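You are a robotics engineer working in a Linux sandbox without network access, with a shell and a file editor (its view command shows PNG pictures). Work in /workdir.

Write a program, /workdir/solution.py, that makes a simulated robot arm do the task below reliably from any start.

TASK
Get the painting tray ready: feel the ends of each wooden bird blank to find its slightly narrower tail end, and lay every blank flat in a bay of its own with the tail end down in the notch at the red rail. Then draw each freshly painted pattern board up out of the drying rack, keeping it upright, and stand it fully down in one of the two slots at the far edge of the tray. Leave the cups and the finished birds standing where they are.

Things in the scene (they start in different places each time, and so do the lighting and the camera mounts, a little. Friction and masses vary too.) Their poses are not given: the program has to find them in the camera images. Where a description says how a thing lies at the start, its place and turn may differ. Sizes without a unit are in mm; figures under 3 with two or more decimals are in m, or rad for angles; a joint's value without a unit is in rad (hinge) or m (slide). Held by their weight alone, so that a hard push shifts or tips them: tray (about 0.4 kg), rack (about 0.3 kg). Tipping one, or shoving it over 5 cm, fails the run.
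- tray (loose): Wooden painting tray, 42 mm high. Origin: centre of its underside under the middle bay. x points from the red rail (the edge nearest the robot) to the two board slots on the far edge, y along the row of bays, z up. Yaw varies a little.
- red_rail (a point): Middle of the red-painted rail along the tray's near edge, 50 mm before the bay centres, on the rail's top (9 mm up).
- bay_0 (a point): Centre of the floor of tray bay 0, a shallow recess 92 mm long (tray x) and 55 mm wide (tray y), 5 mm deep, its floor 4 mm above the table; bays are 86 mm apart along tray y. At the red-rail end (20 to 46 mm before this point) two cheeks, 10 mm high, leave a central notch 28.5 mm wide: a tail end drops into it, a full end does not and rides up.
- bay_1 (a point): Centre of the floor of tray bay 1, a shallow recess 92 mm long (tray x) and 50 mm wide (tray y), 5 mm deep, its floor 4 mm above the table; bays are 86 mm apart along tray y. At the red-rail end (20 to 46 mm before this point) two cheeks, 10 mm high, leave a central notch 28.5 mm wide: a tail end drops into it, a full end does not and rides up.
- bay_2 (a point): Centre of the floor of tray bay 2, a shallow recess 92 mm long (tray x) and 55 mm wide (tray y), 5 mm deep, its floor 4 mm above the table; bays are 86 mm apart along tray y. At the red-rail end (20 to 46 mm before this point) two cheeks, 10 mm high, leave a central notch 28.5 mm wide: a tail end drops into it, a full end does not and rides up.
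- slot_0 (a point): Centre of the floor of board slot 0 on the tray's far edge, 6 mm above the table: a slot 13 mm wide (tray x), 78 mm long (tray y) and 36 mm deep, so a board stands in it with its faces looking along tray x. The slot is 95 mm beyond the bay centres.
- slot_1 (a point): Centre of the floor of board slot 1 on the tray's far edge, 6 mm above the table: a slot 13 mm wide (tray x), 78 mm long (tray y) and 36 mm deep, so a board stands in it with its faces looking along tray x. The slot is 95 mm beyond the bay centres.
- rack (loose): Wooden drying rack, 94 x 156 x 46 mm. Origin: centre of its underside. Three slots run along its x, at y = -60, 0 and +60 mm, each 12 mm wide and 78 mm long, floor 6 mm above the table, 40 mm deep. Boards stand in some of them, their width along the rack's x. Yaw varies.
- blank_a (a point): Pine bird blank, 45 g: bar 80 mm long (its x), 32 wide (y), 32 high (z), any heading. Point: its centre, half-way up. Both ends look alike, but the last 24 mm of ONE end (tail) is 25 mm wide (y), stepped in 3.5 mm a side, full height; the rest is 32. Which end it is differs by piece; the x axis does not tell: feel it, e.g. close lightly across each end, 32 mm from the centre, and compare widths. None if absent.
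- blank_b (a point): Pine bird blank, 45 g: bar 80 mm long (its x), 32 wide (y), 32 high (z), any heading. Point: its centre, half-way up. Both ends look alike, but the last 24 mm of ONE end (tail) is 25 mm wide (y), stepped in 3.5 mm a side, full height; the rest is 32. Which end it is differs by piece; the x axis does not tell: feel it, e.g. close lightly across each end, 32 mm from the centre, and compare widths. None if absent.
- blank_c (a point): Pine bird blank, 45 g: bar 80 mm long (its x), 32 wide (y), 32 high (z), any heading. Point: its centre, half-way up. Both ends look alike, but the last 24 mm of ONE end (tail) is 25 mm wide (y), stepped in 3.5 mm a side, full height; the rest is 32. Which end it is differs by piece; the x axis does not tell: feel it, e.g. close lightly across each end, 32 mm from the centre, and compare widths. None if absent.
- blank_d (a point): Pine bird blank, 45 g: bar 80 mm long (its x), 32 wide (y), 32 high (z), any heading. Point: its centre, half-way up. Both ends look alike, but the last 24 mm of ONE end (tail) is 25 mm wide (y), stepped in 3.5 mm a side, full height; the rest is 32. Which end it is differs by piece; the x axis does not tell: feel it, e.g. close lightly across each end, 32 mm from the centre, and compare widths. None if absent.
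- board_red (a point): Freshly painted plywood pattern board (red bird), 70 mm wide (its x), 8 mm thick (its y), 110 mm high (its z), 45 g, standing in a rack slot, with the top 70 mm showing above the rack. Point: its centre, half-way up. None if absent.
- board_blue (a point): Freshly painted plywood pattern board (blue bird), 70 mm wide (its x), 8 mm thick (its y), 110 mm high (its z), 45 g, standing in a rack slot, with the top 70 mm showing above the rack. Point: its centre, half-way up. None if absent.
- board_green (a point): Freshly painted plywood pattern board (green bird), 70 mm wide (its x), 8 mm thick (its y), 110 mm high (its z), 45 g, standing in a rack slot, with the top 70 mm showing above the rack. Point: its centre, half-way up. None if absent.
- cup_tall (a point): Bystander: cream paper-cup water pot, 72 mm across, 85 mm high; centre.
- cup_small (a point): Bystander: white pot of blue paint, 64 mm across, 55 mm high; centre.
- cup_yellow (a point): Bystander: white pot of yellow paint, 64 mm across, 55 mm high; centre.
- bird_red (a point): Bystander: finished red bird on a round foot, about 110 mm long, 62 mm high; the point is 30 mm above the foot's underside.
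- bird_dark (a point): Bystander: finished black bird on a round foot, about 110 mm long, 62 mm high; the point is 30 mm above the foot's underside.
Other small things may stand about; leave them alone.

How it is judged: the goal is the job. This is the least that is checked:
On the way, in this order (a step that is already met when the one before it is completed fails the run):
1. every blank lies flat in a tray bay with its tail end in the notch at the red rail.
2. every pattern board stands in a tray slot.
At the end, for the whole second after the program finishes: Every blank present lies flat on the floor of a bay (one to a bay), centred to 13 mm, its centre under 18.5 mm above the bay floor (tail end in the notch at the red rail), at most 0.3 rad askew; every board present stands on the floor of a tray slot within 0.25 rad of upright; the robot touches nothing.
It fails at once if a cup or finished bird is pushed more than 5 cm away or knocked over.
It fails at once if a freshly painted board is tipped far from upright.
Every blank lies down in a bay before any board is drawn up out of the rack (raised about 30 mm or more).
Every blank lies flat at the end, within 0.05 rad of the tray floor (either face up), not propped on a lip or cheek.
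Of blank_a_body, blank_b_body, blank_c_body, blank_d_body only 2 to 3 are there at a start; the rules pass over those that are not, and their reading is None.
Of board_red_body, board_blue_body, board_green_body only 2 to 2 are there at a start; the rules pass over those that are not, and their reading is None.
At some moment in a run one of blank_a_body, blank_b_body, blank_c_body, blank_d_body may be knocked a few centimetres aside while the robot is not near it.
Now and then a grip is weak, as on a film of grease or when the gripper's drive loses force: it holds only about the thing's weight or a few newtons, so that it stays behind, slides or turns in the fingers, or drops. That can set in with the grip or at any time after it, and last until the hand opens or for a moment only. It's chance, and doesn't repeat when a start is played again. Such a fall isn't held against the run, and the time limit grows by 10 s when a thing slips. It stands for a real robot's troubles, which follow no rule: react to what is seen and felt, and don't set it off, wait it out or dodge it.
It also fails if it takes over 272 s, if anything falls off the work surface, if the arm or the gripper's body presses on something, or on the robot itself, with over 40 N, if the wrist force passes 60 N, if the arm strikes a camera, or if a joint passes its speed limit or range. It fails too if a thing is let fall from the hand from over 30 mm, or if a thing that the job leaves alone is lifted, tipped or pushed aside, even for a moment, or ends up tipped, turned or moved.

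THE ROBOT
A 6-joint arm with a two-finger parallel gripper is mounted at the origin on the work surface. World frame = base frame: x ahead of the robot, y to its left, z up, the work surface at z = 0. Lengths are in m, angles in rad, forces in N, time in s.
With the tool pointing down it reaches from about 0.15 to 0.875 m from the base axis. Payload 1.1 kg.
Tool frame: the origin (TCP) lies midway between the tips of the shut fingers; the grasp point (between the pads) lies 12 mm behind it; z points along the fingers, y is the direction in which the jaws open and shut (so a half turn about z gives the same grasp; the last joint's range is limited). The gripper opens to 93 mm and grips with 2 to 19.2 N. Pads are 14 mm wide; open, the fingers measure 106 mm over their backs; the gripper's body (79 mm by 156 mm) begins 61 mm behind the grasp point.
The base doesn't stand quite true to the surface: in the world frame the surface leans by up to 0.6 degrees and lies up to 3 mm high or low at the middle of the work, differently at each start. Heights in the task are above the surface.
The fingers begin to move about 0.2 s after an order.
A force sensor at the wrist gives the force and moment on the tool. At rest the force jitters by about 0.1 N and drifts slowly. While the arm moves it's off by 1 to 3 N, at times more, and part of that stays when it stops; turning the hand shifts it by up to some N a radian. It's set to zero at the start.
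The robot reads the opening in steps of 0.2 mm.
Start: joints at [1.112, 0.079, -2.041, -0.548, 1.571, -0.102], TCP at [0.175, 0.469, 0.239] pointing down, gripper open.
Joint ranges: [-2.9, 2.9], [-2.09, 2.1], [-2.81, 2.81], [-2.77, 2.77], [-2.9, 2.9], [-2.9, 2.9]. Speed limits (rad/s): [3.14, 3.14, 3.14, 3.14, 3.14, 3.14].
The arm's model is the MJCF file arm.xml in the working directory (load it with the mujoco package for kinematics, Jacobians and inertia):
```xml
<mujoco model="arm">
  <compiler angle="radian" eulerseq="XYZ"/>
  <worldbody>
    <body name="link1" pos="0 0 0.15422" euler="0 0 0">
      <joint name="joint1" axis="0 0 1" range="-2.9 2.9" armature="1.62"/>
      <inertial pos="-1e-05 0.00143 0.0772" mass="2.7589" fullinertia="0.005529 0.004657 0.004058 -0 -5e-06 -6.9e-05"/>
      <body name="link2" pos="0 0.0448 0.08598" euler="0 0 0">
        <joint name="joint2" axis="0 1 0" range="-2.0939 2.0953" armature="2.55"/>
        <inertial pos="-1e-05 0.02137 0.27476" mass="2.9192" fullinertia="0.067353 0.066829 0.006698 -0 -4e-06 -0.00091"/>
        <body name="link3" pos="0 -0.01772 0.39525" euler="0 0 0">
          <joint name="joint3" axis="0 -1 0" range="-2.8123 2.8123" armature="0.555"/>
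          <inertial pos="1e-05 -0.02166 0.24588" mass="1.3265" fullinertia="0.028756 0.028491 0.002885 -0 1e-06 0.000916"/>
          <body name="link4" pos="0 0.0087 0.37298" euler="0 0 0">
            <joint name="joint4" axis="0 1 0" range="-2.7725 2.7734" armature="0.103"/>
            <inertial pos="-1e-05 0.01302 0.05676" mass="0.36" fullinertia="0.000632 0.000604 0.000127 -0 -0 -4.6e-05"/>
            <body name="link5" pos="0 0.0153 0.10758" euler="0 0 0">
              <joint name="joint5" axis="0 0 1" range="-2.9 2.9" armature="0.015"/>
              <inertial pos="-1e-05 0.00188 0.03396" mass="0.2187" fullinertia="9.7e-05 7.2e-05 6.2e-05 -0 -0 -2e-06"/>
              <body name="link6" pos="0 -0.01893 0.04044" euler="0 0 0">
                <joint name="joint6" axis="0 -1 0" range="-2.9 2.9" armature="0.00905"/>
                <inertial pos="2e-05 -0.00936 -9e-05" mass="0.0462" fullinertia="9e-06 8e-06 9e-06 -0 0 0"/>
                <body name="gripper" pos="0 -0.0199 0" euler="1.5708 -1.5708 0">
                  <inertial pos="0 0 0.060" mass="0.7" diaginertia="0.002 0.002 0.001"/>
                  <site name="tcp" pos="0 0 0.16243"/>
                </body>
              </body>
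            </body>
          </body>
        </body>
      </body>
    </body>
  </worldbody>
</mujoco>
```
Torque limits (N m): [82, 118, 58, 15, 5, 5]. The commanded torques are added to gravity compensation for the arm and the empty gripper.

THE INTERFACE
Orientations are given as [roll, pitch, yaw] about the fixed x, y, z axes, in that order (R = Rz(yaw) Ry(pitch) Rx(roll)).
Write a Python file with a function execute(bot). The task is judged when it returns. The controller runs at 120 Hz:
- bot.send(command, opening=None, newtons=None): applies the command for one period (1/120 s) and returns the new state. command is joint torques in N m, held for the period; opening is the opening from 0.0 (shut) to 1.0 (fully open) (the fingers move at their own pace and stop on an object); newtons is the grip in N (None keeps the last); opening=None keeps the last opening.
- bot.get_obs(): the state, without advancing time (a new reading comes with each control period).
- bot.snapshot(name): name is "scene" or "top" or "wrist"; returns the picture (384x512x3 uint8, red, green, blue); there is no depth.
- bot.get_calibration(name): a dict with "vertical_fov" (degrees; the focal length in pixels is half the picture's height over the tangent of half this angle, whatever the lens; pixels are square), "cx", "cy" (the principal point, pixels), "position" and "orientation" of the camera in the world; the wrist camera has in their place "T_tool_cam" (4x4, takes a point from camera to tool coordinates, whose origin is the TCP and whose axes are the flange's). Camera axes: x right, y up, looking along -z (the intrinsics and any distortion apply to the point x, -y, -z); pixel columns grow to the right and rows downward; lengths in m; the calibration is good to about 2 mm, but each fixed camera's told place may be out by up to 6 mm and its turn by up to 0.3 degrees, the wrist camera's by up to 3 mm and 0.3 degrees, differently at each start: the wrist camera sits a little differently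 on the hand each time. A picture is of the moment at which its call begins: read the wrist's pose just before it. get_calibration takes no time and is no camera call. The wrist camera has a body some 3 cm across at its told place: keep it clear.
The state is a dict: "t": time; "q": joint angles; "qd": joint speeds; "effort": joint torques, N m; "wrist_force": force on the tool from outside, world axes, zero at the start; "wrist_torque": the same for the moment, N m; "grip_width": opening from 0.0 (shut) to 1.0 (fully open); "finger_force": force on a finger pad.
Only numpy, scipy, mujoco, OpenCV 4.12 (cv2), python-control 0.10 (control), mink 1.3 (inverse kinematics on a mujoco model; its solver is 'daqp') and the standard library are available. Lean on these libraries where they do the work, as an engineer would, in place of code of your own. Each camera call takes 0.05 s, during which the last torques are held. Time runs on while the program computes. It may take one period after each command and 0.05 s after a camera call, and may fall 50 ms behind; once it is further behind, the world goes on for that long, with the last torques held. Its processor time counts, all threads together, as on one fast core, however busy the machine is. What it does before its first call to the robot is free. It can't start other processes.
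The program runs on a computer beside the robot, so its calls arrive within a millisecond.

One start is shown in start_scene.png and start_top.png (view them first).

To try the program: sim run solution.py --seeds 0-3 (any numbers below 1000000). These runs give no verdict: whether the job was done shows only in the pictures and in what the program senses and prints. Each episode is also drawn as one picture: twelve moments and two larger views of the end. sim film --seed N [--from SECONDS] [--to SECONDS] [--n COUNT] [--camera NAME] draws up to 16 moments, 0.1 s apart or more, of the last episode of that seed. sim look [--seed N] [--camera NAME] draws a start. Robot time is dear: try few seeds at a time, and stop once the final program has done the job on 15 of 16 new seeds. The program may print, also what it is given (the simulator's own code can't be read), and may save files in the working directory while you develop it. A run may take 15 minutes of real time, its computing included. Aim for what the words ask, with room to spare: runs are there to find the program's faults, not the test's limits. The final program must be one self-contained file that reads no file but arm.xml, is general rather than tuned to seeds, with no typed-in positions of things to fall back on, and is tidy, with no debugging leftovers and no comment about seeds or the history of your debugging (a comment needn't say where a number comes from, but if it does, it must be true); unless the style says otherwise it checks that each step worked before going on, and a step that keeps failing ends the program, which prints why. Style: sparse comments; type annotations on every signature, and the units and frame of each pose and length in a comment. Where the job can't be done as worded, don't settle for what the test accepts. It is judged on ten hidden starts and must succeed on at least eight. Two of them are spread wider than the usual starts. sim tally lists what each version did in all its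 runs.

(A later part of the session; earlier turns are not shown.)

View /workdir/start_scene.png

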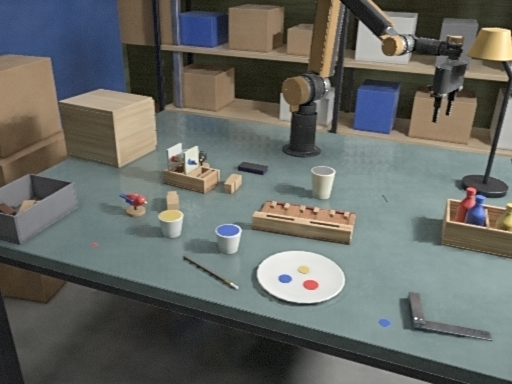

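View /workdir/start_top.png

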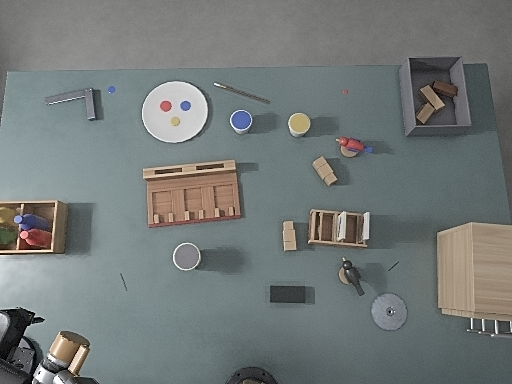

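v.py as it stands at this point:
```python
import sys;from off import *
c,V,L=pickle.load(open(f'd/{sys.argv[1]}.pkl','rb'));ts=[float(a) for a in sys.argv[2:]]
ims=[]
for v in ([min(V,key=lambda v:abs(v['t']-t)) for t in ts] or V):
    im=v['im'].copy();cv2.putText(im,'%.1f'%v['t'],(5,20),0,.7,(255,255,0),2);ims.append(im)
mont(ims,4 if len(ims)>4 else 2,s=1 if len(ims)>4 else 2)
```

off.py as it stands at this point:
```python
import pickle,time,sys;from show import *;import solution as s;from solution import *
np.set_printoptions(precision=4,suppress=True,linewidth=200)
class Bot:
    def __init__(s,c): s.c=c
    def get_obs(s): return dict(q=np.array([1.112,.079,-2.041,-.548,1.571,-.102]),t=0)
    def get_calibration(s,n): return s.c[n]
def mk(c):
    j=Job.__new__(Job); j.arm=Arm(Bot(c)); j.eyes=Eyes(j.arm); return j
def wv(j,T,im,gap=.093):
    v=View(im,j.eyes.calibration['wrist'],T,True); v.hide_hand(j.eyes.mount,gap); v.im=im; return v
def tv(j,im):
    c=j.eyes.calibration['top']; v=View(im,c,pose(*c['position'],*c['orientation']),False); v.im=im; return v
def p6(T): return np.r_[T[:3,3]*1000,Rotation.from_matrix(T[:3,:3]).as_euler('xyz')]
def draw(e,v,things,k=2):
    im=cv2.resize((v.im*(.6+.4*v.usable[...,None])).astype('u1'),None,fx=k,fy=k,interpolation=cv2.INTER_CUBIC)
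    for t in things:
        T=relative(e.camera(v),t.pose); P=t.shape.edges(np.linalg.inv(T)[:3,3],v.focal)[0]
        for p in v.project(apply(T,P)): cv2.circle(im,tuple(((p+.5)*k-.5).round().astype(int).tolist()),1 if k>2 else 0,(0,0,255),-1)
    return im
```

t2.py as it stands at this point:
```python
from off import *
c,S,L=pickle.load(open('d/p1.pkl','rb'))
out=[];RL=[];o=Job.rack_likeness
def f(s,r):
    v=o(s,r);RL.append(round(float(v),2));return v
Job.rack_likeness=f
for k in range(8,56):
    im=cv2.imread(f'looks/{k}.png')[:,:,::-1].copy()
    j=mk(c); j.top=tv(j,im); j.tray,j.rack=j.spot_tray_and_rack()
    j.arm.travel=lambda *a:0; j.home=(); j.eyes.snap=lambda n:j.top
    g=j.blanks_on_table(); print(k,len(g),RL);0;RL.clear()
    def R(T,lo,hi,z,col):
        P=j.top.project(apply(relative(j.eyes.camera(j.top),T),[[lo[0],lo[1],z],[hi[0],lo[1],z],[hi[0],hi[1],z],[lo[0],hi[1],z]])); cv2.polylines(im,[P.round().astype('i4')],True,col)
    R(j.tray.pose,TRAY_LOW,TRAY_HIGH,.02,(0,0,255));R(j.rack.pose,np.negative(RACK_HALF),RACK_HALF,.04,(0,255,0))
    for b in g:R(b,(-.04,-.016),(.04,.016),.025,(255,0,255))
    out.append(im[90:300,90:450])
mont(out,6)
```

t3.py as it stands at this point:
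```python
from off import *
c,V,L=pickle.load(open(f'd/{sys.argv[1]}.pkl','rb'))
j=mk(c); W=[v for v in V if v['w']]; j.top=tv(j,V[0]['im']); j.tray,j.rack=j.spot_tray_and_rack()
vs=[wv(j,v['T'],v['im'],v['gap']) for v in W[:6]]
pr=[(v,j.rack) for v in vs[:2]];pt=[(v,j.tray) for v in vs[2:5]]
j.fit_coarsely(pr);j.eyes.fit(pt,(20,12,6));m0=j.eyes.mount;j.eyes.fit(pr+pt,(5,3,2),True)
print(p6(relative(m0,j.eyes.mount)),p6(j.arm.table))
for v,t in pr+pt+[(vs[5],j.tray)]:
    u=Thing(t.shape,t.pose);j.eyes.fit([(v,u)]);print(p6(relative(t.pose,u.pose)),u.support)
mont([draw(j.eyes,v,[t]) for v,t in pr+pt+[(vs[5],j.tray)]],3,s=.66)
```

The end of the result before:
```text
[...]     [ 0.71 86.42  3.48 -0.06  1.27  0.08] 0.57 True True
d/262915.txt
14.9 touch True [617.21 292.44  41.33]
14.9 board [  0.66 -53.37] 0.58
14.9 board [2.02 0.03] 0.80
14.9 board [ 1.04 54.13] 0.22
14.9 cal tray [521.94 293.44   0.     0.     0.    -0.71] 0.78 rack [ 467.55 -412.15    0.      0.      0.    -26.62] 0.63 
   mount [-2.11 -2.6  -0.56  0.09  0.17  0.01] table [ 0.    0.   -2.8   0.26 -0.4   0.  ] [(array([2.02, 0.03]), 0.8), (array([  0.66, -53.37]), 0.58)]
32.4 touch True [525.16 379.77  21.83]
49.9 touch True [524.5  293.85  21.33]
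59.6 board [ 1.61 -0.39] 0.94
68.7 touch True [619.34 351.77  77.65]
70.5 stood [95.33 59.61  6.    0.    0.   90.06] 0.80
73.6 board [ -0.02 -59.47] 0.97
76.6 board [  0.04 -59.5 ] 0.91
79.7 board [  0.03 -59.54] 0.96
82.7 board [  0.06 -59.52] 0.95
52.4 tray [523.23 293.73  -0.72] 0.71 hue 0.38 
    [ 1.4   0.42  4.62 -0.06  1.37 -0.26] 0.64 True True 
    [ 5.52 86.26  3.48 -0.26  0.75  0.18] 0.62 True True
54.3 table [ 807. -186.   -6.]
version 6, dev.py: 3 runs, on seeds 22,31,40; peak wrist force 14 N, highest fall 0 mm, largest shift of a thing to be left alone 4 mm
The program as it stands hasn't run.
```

```bash
cd /workdir; grep -v -E 'crowd|touch|lift' d/297989.txt | sed -n 6,50p; python v.py 297989 33.5 53.5 54.2 59.2 75.4 91.5 95 106; cp m.png m3.png; python v.py 262915 3 5 73.6 85; python -c "
import pickle,numpy as np
np.set_printoptions(precision=2,suppress=True,linewidth=200)
c,V,L=pickle.load(open('d/262915.pkl','rb'))
for r in L[(L[:,0]>74.5)&(L[:,0]<76.3)][::6]: print('%.2f'%r[0],r[7:10],'%.1f %.1f'%(r[10]*1e3,r[11]),r[12:15]*1e3)"
```

View /workdir/m3.png

View /workdir/m.png

```text
17.5 tray [473.28 288.93  -7.36] 0.78 hue 0.42
19.1 table [474.  54.  12.] [657.  96.  36.] [ 378. -243.   42.]
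21.4 inspect (array([481.88,  62.05,   0.  ,   0.  ,   0.  ,  13.15]), 0.86, True)
33.9 tray [473.26 288.96  -7.37] 0.73 hue 0.42 
    [ 0.7  86.64  3.38  0.5   1.18  0.43] 0.61 True True
35.6 table [657.  96.  36.] [ 381. -243.   48.]
38.2 inspect (array([ 665.57,  103.21,    0.  ,    0.  ,    0.  , -140.59]), 0.93, True)
54.2 tray [473.32 288.95  -7.37] 0.70 hue 0.42 
    [ 0.44  0.39  4.03 -0.1   1.63  0.14] 0.63 True True 
    [ 0.48 86.7   3.3   0.49  1.55  0.56] 0.62 True True
56.0 table [ 378. -243.   42.]
59.2 inspect (array([ 387.48, -238.91,    0.  ,    0.  ,    0.  , -137.46]), 0.87, True)
59.2 back [-7.36  8.02  0.  ]
70.8 tray [473.28 288.95  -7.37] 0.70 hue 0.42 
    [ 0.35  0.35  4.05 -0.23  1.88  0.05] 0.66 True True
72.6 table [ 360. -213.   54.]
75.4 inspect (array([ 369.52, -207.19,    0.  ,    0.  ,    0.  , -126.24]), 0.82, True)
91.9 tray [473.26 288.98  -7.36] 0.68 hue 0.42 
    [ -4.08 114.29   8.47  23.23   6.81   3.59] 0.42 True False 
    [ 0.49  0.4   4.06 -0.07  1.72  0.06] 0.63 True True
93.7 table
95.0 inspect (array([489.21, 369.81,  44.55, -11.28, -11.04,  -4.91]), 0.74, False)
105.9 tray [473.3  288.96  -7.37] 0.69 hue 0.42 
    [ 1.58  0.43  4.31  0.01 -0.39 -0.03] 0.55 True True
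107.7 table [627. 129. -84.]
110.4 inspect (array([636.8 , 134.65,   0.  ,   0.  ,   0.  ,  96.09]), 0.83, True)
126.4 tray [473.26 288.98  -7.36] 0.71 hue 0.42 
    [ 0.58  0.4   4.24 -0.01  1.6   0.1 ] 0.65 True True
128.2 table
130.6 tray [473.28 288.96  -7.36] 0.68 hue 0.42 
    [  2.94 118.28  -3.36 -17.64   6.58 177.77] 0.40 False False 
    [ 0.59  0.53  3.93  0.12  1.59 -0.07] 0.67 True True
132.4 table
133.7 inspect (array([488.8 , 374.26,  39.37,   1.58,   7.44, 173.42]), 0.49, False)
143.4 tray [473.29 288.94  -7.37] 0.75 hue 0.42 
    [ 0.6   0.42  4.19 -0.12  1.5  -0.02] 0.67 True True
145.2 table [624. 135. -84.]
147.9 inspect (array([635.9 , 141.38,   0.  ,   0.  ,   0.  , -82.24]), 0.94, True)
165.5 tray [473.25 288.96  -7.35] 0.70 hue 0.42 
    [  3.47 118.55  -4.63 -17.35   7.34 177.62] 0.41 False False 
    [ 0.41  0.37  4.03 -0.16  1.87 -0.08] 0.66 True True
167.2 table
168.6 inspect (array([485.64, 374.1 ,  38.75,  -2.34,  -1.01,  -7.26]), 0.51, False)
178.3 tray [473.3  288.96  -7.38] 0.72 hue 0.42 
    [ 0.57  0.52  4.14  0.13  1.61 -0.02] 0.66 True True
74.51 [-0.38 -0.71  0.01] 31.0 0.0 [ 441.14 -465.89  149.79]
74.56 [-0.41 -0.66  0.15] 31.0 0.0 [ 441.14 -465.89  149.41]
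74.61 [-0.4  -0.43  0.1 ] 31.0 0.0 [ 441.14 -465.89  148.76]
74.66 [-0.28 -0.64 -0.18] 31.0 0.0 [ 441.14 -465.89  147.8 ]
74.71 [-0.41 -0.93  0.  ] 31.0 0.0 [ 441.14 -465.89  146.5 ]
74.76 [-0.43 -0.97  0.29] 31.0 0.0 [ 441.14 -465.89  144.85]
74.81 [-0.43 -0.91  0.2 ] 31.0 0.0 [ 441.14 -465.89  142.82]
74.86 [-0.16 -0.88 -0.13] 31.0 0.0 [ 441.14 -465.89  140.45]
74.91 [-0.23 -0.73 -0.29] 31.0 0.0 [ 441.14 -465.89  137.74]
74.96 [-0.31 -0.54 -0.13] 31.0 0.0 [ 441.14 -465.89  134.71]
75.01 [-0.56 -0.73 -0.04] 31.0 0.0 [ 441.14 -465.89  131.41]
75.06 [-0.58 -0.3   0.03] 31.0 0.0 [ 441.14 -465.89  127.88]
75.11 [-0.47 -0.37 -0.16] 31.0 0.0 [ 441.14 -465.89  124.15]
75.16 [ 0.06 -0.49  0.11] 31.0 0.0 [ 441.14 -465.89  120.28]
75.21 [-0.01 -0.76  0.53] 31.0 0.0 [ 441.14 -465.89  116.33]
75.26 [-0.67  2.53  4.78] 31.0 0.0 [ 441.14 -465.89  112.34]
75.31 [-0.32 -0.59  2.16] 31.0 0.0 [ 441.1  -466.55  112.99]
75.36 [-0.29 -1.12  0.71] 31.0 0.0 [ 441.1  -466.55  113.16]
75.41 [-0.28 -1.09  0.09] 31.0 0.0 [ 441.1  -466.55  113.45]
75.46 [-0.01 -1.1   0.24] 31.0 0.0 [ 441.1  -466.55  113.74]
75.51 [-0.13 -1.03  0.29] 31.0 0.0 [ 441.1  -466.55  113.92]
75.56 [-0.01 -0.93  0.31] 31.0 0.0 [ 441.1  -466.55  113.95]
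75.61 [-0.07 -0.88 -0.67] 31.0 0.0 [ 441.1  -466.55  114.74]
75.66 [-0.13 -1.07 -1.39] 31.0 0.0 [ 441.1  -466.55  118.87]
75.71 [ 0.47 -1.56 -1.01] 31.0 0.0 [ 441.1  -466.55  126.57]
75.76 [ 0.27 -0.89 -0.17] 31.0 0.0 [ 441.1  -466.55  135.87]
75.81 [ 0.56 -1.    1.12] 31.0 0.0 [ 441.1  -466.55  144.01]
75.86 [ 0.41 -0.85  1.13] 31.0 0.0 [ 441.1  -466.55  148.8 ]
75.91 [-0.03 -0.71  0.81] 31.0 0.0 [ 441.1  -466.55  150.  ]
75.96 [-0.04 -0.93 -0.06] 31.0 0.0 [ 440.85 -466.45  150.19]
76.01 [ 0.49 -1.69 -1.  ] 31.0 0.0 [ 438.81 -465.66  151.77]
76.06 [ 1.25 -1.78 -1.18] 31.0 0.0 [ 433.89 -463.76  155.58]
76.11 [ 0.8  -1.12 -1.11] 31.0 0.0 [ 426.07 -460.73  161.64]
76.16 [ 0.53 -0.89 -0.16] 35.9 0.0 [ 416.08 -456.86  169.37]
76.21 [-0.42 -1.31  0.17] 47.2 0.0 [ 405.16 -452.63  177.83]
76.26 [-0.83 -1.24 -0.32] 60.7 0.0 [ 394.71 -448.58  185.93]
```

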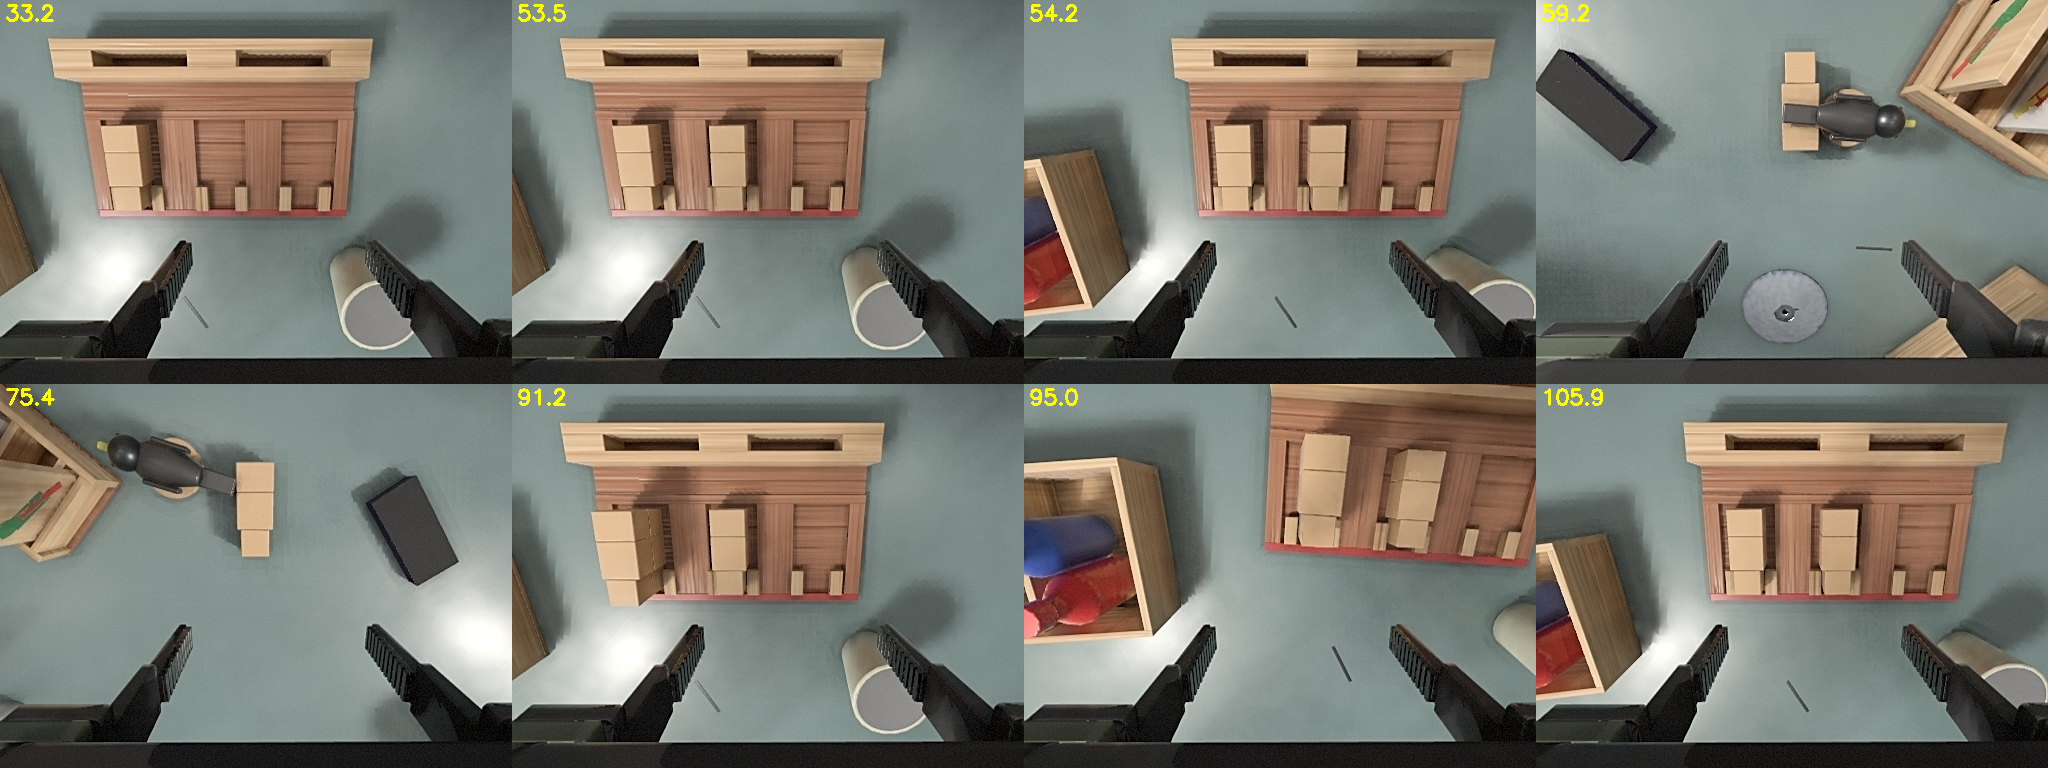

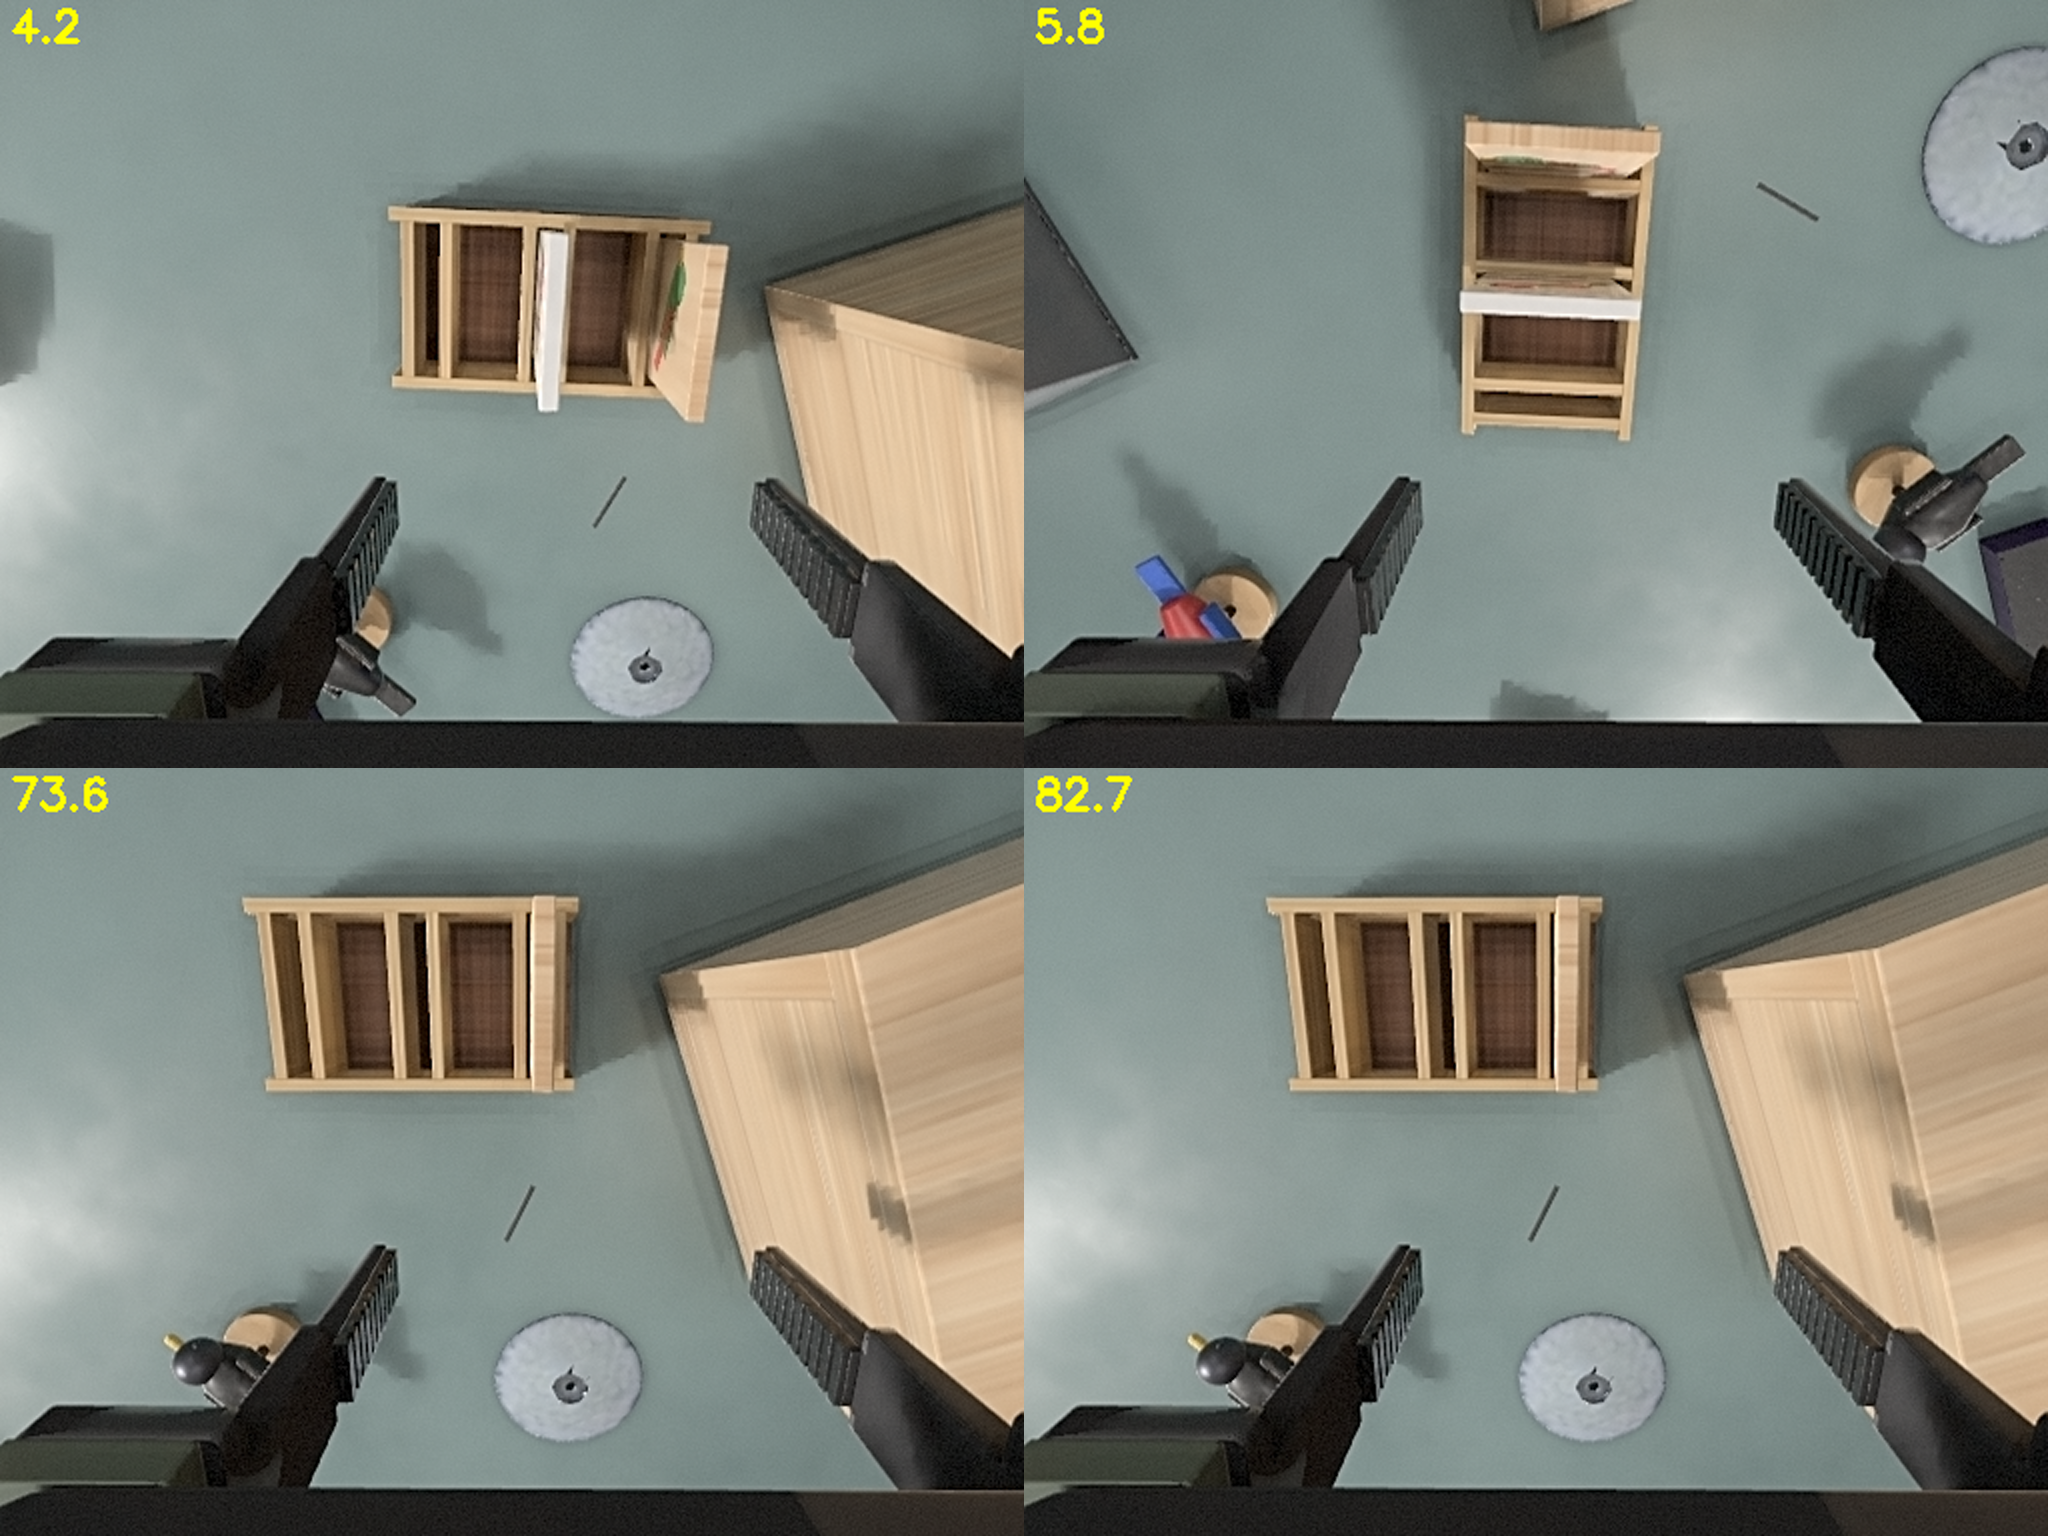

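```bash
cd /workdir; sed -i 's/fit_coarsely/fit_rack_roughly/' t*.py; cat > t7.py <<'E'
from off import *
import glob,re
def getv(f,t):
    c,V,L=pickle.load(open(f'd/{f}.pkl','rb'));j=mk(c);v=min(V,key=lambda v:abs(v['t']-t));return wv(j,v['T'],v['im'])
def st(w,n,u,v): print(n,[round(float(a[v-1:v+2,u-1:u+2].mean()),3) for a in (w.hue,w.blueness,w.light)])
w=getv('297989',75.4)
for n,u,v in [('tail',218,98),('body',170,78),('head',122,68),('shadow',225,130),('table',320,200),('glare',480,255),('block',390,150)]: st(w,n,u,v)
w=getv('292297',40)
for n,u,v in [('sh',293,100),('sh',245,140),('sh',297,95),('table',100,100),('cupside',350,170)]: st(w,n,u,v)
for f in sorted(glob.glob('d/[0-9]*.pkl')):
    c,V,L=pickle.load(open(f,'rb'));j=mk(c);j.top=tv(j,V[0]['im']);j.tray,j.rack=j.spot_tray_and_rack()
    j.eyes.mount=V[-1]['mount'];j.arm.table=V[-1]['table'];vs=[wv(j,v['T'],v['im']) for v in V[1:3]];j.fit_rack_roughly([(v,j.rack) for v in vs])
    print(f,[[round(float(j.eyes.read(v,((v.hue>.06)&(v.light>1)).astype('f4'),apply(j.rack.pose,lattice(np.linspace(-.03,.03,20),(y-.002,y+.002),.116))).mean()),2) for v in vs] for y in RACK_SLOT_Y])
c,S,L=pickle.load(open('d/p1.pkl','rb'));R=[]
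for k in range(8,56):
    im=cv2.imread(f'looks/{k}.png')[:,:,::-1].copy()
    j=mk(c); j.top=tv(j,im); j.tray,j.rack=j.spot_tray_and_rack();j.arm.travel=lambda *a:0; j.home=(); j.eyes.snap=lambda n:j.top
    g=j.blanks_on_table();rd=lambda im,T,xs,ys,z:j.eyes.read(j.top,im,apply(T,lattice(xs,ys,z)))
    print(k,'tray %.2f'%np.median(rd(j.top.hue,j.tray.pose,np.linspace(-.01,.07,20),np.linspace(-.12,.12,40),.009)),[(round(float(np.median(rd(j.top.hue,b,np.linspace(-.03,.03,9),(-.004,.004),.025))),2),round(float(rd(j.top.wood(.37),b,np.linspace(-.036,.036,15),np.linspace(-.011,.011,7),.025).mean()),2)) for b in g])
E
python t7.py
```

```text
tail [0.136, -0.025, 0.646]
body [0.136, -0.029, 0.543]
head [0.097, -0.0, 0.541]
shadow [0.017, -0.03, 0.617]
table [0.018, -0.024, 1.068]
glare [0.104, -0.0, 1.747]
block [0.147, 0.025, 0.448]
sh [0.125, -0.087, 0.609]
sh [0.086, -0.078, 0.621]
sh [0.103, -0.068, 0.632]
table [0.003, -0.027, 1.029]
cupside [0.146, -0.116, 0.907]
d/262915.pkl [[1.0, 1.0], [1.0, 1.0], [0.49, 0.0]]
d/275904.pkl [[1.0, 1.0], [0.1, 0.36], [1.0, 1.0]]
d/278297.pkl [[1.0, 1.0], [1.0, 1.0], [0.2, 0.0]]
d/282424.pkl [[1.0, 1.0], [0.27, 0.59], [1.0, 1.0]]
d/283101.pkl [[0.0, 0.35], [1.0, 1.0], [1.0, 1.0]]
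d/283403.pkl [[0.0, 0.2], [1.0, 1.0], [1.0, 1.0]]
d/289212.pkl [[0.02, 0.53], [1.0, 1.0], [1.0, 1.0]]
d/292297.pkl [[1.0, 1.0], [1.0, 1.0], [0.53, 0.0]]
d/297989.pkl [[0.04, 0.46], [1.0, 1.0], [1.0, 1.0]]
8 tray 0.34 [(0.25, 0.97), (0.25, 0.98), (0.25, 0.97)]
9 tray 0.32 [(0.24, 0.98), (0.24, 0.97), (0.23, 0.7)]
10 tray 0.34 [(0.24, 0.96), (0.24, 0.94), (0.24, 0.95)]
11 tray 0.34 [(0.24, 0.95), (0.24, 0.96), (0.25, 0.98)]
12 tray 0.36 [(0.24, 0.97), (0.25, 0.97)]
13 tray 0.29 [(0.23, 0.94), (0.23, 0.94), (0.24, 0.95), (0.19, 0.52)]
14 tray 0.31 [(0.24, 0.96), (0.25, 0.97), (0.21, 0.65)]
15 tray 0.31 [(0.23, 0.93), (0.24, 0.96)]
16 tray 0.37 [(0.24, 0.97), (0.25, 0.97)]
17 tray 0.31 [(0.24, 0.95), (0.23, 0.95), (0.24, 0.95)]
18 tray 0.33 [(0.24, 0.97), (0.25, 0.98)]
19 tray 0.33 [(0.24, 0.94), (0.24, 0.96), (0.24, 0.72)]
20 tray 0.34 [(0.24, 0.97), (0.24, 0.94), (0.24, 0.97)]
21 tray 0.33 [(0.23, 0.94), (0.23, 0.94), (0.22, 0.67)]
22 tray 0.36 [(0.25, 0.98), (0.25, 0.98), (0.25, 0.99), (0.21, 0.65)]
23 tray 0.32 [(0.24, 0.98), (0.2, 0.64), (0.25, 0.99)]
24 tray 0.34 [(0.24, 0.96), (0.24, 0.96)]
25 tray 0.31 [(0.23, 0.95), (0.23, 0.92), (0.23, 0.93), (0.22, 0.67)]
26 tray 0.31 [(0.24, 0.94), (0.24, 0.97)]
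27 tray 0.35 [(0.24, 0.98), (0.24, 0.97)]
28 tray 0.35 [(0.24, 0.96), (0.24, 0.97), (0.24, 0.96), (0.24, 0.69)]
29 tray 0.34 [(0.24, 0.97), (0.25, 0.98)]
30 tray 0.36 [(0.23, 0.97), (0.24, 0.95)]
31 tray 0.32 [(0.24, 0.97), (0.24, 0.97), (0.21, 0.66)]
32 tray 0.34 [(0.24, 0.99), (0.24, 0.97)]
33 tray 0.35 [(0.24, 0.97), (0.24, 0.97), (0.24, 0.99)]
34 tray 0.34 [(0.23, 0.9), (0.23, 0.93)]
35 tray 0.31 [(0.23, 0.97), (0.23, 0.94), (0.23, 0.95)]
36 tray 0.34 [(0.24, 0.98), (0.24, 0.97), (0.24, 0.97)]
37 tray 0.35 [(0.25, 0.98), (0.25, 0.99), (0.25, 0.98)]
38 tray 0.36 [(0.23, 0.96), (0.24, 0.96), (0.24, 0.97)]
39 tray 0.34 [(0.25, 0.98), (0.25, 0.98), (0.23, 0.72)]
40 tray 0.36 [(0.24, 0.97), (0.24, 0.98), (0.24, 0.98)]
41 tray 0.37 [(0.23, 0.92), (0.23, 0.91)]
42 tray 0.32 [(0.23, 0.91), (0.23, 0.93), (0.21, 0.64)]
43 tray 0.35 [(0.24, 0.97), (0.25, 0.98)]
44 tray 0.32 [(0.24, 0.97), (0.25, 0.98)]
45 tray 0.37 [(0.25, 0.97), (0.25, 0.98), (0.22, 0.69)]
46 tray 0.32 [(0.24, 0.96), (0.23, 0.96)]
47 tray 0.35 [(0.24, 0.96), (0.24, 0.96), (0.24, 0.98), (0.22, 0.69)]
48 tray 0.37 [(0.25, 0.97), (0.25, 0.98), (0.25, 0.98)]
49 tray 0.33 [(0.24, 0.97), (0.24, 0.95)]
50 tray 0.33 [(0.24, 0.97), (0.25, 0.98)]
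51 tray 0.36 [(0.24, 0.97), (0.24, 0.99), (0.24, 0.98), (0.24, 0.73)]
52 tray 0.35 [(0.24, 0.97), (0.24, 0.97)]
53 tray 0.34 [(0.24, 0.96), (0.24, 0.96), (0.24, 0.99), (0.21, 0.68)]
54 tray 0.34 [(0.23, 0.95), (0.23, 0.97)]
55 tray 0.33 [(0.24, 0.95), (0.24, 0.93), (0.23, 0.97)]
```

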